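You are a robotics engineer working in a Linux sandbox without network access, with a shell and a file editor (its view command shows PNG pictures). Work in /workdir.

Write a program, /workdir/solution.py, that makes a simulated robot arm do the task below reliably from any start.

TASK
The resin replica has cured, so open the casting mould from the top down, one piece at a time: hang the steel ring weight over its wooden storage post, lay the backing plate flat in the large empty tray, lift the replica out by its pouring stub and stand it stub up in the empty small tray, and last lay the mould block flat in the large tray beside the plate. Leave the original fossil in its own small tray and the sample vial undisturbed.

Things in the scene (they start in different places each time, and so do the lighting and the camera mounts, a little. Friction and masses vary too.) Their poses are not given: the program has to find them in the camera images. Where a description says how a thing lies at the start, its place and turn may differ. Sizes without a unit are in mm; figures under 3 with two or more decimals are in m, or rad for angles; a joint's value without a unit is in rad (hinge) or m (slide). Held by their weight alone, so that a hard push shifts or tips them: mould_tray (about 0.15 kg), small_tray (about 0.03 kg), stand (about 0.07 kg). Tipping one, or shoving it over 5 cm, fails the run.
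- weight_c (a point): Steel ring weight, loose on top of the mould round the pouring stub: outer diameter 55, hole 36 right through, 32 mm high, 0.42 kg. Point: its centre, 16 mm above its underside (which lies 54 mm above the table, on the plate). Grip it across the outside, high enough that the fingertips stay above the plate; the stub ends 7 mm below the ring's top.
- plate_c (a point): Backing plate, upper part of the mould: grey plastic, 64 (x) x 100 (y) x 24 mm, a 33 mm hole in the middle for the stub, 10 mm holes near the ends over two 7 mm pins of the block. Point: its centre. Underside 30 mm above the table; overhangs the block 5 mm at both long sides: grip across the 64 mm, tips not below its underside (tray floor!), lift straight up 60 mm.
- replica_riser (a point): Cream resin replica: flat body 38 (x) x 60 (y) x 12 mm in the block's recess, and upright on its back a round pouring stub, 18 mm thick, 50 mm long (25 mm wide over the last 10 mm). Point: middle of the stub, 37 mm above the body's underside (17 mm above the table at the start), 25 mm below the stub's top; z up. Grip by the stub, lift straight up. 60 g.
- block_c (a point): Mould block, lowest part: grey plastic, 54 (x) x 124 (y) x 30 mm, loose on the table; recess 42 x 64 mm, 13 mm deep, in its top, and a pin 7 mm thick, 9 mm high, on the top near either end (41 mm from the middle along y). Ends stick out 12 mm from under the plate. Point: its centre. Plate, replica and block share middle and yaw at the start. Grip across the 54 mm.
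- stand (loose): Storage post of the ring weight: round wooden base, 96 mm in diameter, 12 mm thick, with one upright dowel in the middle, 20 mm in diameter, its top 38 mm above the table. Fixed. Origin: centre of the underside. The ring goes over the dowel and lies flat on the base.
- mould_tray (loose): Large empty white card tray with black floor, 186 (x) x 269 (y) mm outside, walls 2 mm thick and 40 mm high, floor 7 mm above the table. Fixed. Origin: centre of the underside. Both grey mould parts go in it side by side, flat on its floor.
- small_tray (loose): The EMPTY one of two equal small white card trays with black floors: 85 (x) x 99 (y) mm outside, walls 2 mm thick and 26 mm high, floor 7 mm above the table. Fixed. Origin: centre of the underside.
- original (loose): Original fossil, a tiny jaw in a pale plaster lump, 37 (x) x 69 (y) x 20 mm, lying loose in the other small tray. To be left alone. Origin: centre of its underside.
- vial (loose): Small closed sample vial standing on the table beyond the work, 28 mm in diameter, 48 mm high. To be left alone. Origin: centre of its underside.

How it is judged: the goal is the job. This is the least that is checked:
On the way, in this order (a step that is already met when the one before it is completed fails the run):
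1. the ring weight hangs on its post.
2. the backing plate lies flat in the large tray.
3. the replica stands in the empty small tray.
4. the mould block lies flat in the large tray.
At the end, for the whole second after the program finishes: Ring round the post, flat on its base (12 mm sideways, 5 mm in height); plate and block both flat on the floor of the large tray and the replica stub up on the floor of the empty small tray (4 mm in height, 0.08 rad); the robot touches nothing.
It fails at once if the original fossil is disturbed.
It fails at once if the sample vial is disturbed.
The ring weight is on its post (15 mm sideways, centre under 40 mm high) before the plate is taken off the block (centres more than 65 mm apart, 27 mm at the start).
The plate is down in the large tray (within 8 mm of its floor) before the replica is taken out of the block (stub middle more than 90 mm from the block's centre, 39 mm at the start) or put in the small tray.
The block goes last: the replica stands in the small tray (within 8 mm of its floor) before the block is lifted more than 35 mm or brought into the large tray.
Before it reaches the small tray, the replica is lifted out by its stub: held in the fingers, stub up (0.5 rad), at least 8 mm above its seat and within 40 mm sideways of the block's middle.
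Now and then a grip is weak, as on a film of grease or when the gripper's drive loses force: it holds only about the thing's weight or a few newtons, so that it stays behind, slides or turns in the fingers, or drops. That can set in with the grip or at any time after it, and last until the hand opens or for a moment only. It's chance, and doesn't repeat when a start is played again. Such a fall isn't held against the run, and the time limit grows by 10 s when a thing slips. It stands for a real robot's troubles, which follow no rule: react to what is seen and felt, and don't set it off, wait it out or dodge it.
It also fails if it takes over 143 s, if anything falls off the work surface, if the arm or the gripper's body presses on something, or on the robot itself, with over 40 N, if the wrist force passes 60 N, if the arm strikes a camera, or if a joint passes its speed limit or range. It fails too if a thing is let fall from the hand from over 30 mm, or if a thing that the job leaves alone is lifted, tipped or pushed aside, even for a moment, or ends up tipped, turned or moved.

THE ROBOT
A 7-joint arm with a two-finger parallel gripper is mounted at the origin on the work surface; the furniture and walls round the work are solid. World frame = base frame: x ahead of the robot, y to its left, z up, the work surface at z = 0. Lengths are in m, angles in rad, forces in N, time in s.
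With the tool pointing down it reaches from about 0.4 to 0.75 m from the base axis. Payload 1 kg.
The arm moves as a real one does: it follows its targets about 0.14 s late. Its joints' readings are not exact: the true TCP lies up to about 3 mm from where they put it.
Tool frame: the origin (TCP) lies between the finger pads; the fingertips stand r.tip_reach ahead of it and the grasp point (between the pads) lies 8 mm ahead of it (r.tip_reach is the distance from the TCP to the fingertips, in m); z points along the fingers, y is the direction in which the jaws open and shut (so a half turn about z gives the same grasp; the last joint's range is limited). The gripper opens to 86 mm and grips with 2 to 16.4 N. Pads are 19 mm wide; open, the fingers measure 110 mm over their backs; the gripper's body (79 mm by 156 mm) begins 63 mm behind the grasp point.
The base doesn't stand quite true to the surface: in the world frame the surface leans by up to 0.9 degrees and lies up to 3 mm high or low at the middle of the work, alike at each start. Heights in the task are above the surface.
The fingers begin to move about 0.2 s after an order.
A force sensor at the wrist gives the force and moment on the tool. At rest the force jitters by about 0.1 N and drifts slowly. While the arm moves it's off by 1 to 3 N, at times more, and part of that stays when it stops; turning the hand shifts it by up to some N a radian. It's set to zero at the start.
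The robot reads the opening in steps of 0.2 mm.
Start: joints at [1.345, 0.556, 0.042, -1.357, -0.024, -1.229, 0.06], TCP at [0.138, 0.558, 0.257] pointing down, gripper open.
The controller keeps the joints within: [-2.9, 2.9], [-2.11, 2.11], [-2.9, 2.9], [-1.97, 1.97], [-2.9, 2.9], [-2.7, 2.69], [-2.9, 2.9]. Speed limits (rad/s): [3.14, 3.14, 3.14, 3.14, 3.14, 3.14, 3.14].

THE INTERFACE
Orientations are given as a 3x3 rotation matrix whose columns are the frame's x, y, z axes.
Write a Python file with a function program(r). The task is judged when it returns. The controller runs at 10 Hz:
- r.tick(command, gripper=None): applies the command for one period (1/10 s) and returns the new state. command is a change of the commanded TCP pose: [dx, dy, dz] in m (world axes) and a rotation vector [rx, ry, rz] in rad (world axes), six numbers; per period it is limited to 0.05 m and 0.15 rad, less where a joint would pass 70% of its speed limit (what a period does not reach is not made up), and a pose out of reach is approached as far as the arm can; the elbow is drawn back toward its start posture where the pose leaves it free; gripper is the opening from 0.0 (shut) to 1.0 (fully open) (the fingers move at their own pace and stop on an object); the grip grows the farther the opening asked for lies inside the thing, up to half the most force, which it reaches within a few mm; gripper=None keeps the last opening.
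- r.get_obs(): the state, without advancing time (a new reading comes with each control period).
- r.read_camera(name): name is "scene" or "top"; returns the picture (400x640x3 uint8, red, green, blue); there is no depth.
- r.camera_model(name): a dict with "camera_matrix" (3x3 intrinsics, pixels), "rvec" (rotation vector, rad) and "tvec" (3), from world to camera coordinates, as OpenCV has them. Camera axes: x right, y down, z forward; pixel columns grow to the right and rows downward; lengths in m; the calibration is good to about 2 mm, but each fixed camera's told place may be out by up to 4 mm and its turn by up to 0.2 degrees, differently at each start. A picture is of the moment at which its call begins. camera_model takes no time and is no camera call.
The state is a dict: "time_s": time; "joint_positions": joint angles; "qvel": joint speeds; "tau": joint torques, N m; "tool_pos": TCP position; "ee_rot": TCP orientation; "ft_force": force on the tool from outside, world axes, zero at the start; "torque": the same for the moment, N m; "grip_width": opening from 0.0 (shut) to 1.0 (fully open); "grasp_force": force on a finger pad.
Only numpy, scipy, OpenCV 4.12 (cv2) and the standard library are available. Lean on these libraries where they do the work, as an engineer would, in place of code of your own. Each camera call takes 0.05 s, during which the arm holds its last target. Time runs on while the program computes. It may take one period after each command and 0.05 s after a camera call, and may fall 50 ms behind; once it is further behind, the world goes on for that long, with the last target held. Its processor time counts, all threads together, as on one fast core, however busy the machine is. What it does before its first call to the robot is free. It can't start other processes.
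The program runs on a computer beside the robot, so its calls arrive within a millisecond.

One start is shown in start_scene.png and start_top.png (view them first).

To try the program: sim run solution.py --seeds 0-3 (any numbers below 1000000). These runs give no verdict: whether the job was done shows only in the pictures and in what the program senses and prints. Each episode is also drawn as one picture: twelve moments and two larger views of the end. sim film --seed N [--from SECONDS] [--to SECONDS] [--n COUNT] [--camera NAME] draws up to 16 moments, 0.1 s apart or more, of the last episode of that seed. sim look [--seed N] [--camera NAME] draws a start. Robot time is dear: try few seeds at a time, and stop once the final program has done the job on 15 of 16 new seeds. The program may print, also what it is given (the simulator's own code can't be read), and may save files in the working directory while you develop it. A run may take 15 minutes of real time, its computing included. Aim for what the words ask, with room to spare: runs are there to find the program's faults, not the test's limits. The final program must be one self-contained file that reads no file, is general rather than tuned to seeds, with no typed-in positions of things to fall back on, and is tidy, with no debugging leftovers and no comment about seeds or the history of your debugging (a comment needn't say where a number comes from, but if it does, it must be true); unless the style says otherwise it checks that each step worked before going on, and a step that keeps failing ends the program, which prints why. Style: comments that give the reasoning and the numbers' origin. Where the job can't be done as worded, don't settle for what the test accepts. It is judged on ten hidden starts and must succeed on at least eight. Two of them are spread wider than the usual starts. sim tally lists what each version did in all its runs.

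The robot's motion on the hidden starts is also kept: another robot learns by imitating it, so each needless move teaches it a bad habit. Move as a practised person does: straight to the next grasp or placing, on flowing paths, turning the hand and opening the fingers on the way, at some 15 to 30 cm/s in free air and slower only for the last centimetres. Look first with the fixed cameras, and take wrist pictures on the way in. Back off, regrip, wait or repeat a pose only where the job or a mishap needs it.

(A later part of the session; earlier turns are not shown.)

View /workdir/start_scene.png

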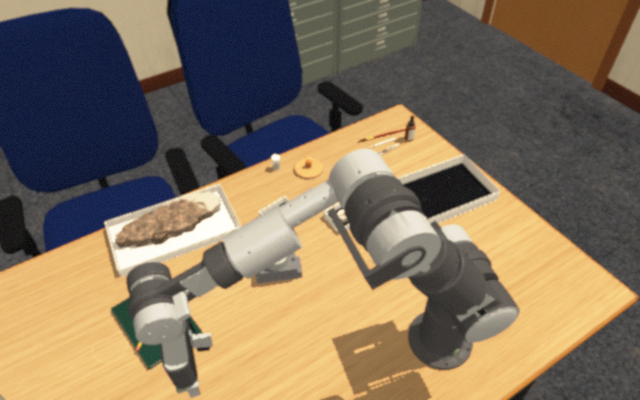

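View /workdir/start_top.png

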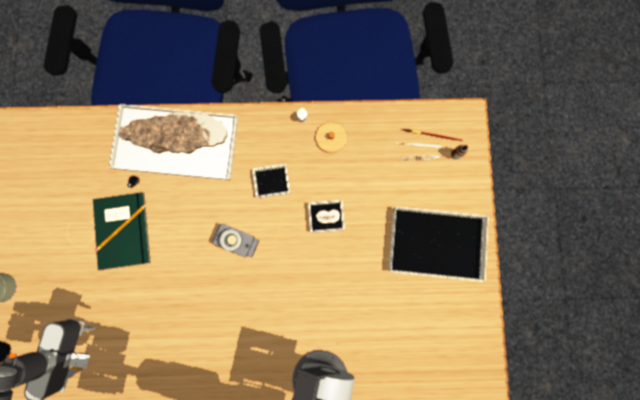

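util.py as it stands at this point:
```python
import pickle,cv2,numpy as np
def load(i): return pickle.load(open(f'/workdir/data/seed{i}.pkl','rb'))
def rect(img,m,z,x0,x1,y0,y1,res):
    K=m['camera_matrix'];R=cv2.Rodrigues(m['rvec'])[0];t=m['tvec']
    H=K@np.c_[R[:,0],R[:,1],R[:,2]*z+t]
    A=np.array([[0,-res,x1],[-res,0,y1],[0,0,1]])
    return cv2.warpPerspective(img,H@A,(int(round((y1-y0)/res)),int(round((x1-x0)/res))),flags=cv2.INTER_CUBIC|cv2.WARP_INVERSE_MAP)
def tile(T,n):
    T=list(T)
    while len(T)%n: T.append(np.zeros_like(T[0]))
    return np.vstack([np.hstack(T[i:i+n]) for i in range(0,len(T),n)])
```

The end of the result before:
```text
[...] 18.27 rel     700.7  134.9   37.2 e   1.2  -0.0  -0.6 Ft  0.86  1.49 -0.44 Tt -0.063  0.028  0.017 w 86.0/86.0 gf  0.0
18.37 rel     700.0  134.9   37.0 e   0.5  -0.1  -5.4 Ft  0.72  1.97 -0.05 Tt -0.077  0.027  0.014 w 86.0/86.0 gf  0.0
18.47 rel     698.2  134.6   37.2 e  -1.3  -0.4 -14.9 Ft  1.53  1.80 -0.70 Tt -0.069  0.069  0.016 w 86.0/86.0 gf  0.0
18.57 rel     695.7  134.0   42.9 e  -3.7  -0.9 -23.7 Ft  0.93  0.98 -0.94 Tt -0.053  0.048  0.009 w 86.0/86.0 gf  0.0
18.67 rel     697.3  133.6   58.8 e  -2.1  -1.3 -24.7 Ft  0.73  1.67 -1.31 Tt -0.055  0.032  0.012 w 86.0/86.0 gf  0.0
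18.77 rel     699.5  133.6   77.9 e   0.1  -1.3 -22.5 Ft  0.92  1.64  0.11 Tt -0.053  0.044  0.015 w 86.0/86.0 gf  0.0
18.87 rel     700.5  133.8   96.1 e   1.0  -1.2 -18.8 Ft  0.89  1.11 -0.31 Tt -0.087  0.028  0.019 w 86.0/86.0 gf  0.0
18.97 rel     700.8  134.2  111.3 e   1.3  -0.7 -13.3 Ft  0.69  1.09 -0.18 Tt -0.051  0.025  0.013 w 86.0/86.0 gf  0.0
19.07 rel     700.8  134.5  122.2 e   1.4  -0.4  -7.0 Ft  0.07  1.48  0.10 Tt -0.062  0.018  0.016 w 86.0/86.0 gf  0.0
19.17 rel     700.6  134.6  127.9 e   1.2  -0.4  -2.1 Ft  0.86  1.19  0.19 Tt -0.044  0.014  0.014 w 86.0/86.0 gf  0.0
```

View /workdir/pics/film_26_0.png

```bash
cd /workdir; python3 - <<'E'
from util import *
L,P,x,x2=pickle.load(open('data/exp.pkl','rb'))
cv2.imwrite('z.png',tile([cv2.resize(p[k][30:330,150:550,::-1],None,fx=1.2,fy=1.2) for k in (0,1) for p in P],4))
np.set_printoptions(precision=2,suppress=True)
for o in L[::12]: print(o['joint_positions'],o['tool_pos'])
E
```

View /workdir/z.png

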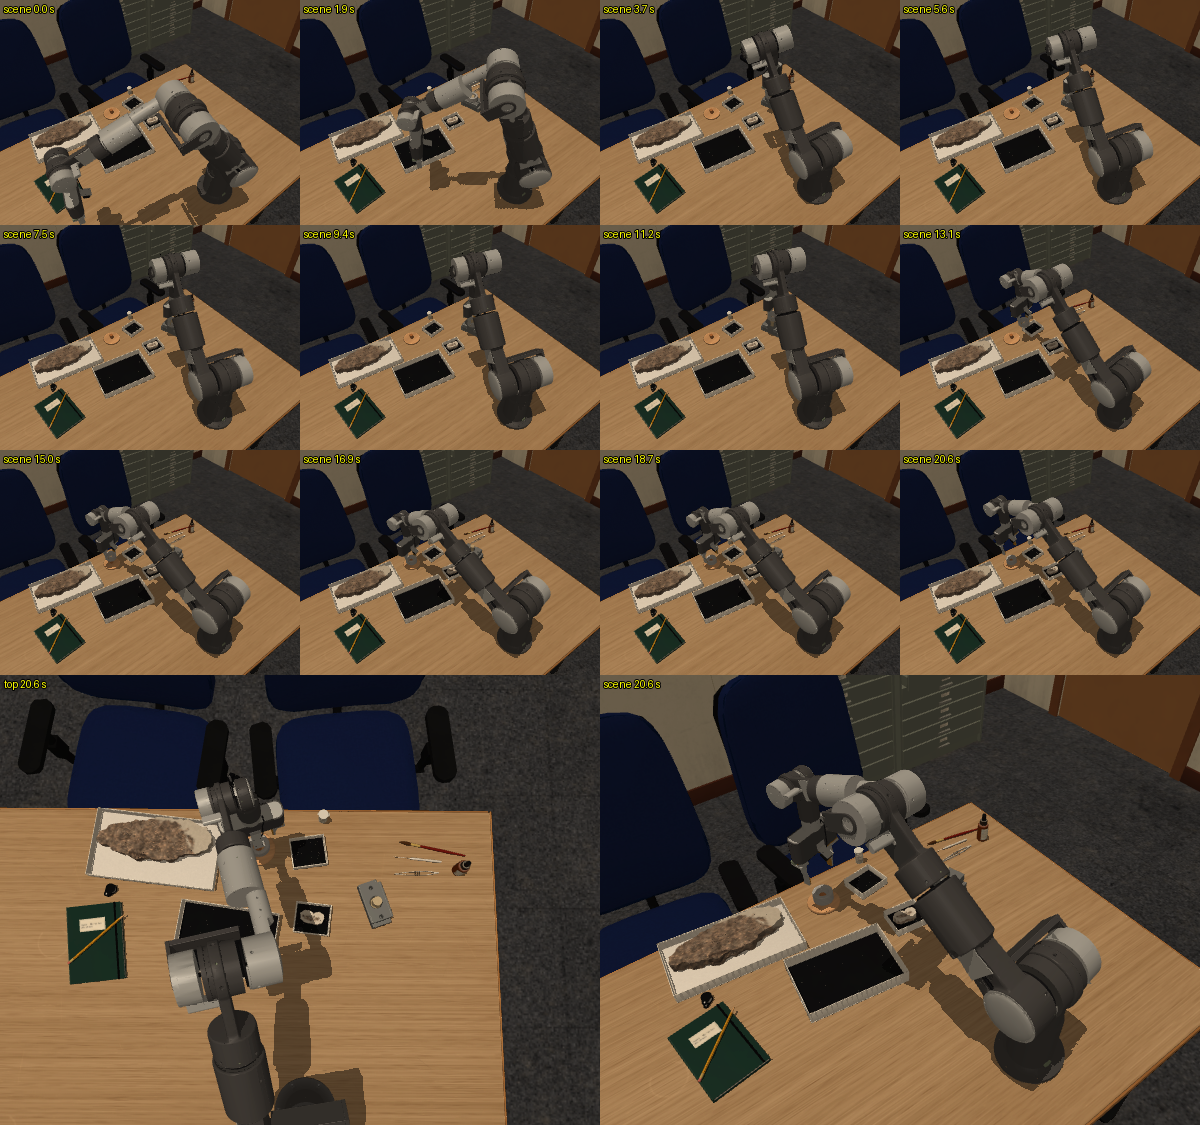

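```text
[ 1.34  0.56  0.04 -1.36 -0.02 -1.23  0.06] [0.14 0.56 0.26]
[ 1.25  0.42 -0.08 -1.65  0.03 -1.07 -0.01] [0.2  0.44 0.24]
[ 0.49  0.46 -0.37 -1.88  0.22 -0.83 -0.66] [0.41 0.06 0.18]
[-0.13  0.75 -0.25 -1.47  0.21 -0.95 -0.78] [ 0.54 -0.18  0.13]
[-0.2   0.79 -0.15 -1.5   0.14 -0.86 -0.73] [ 0.54 -0.19  0.09]
[-0.23  0.78 -0.09 -1.52  0.09 -0.84 -0.69] [ 0.54 -0.19  0.08]
[-0.25  0.77 -0.06 -1.53  0.05 -0.83 -0.67] [ 0.54 -0.19  0.08]
[-0.27  0.77 -0.04 -1.54  0.03 -0.83 -0.65] [ 0.54 -0.19  0.08]
[-0.27  0.76 -0.02 -1.55  0.02 -0.83 -0.64] [ 0.54 -0.19  0.08]
[-0.28  0.7  -0.01 -1.52  0.01 -0.93 -0.63] [ 0.54 -0.19  0.13]
[-0.16  0.71  0.01 -1.46 -0.01 -0.96 -0.49] [ 0.58 -0.12  0.13]
[ 0.17  0.96  0.12 -0.95 -0.11 -1.24 -0.06] [0.7  0.13 0.13]
[ 0.17  1.02  0.13 -0.99 -0.12 -1.14 -0.05] [0.7  0.14 0.08]
[ 0.17  1.03  0.13 -1.   -0.13 -1.11 -0.04] [0.7  0.13 0.06]
[ 0.17  1.05  0.13 -1.01 -0.14 -1.08 -0.04] [0.7  0.13 0.04]
[ 0.17  1.05  0.14 -1.02 -0.14 -1.1  -0.04] [0.7  0.13 0.04]
```

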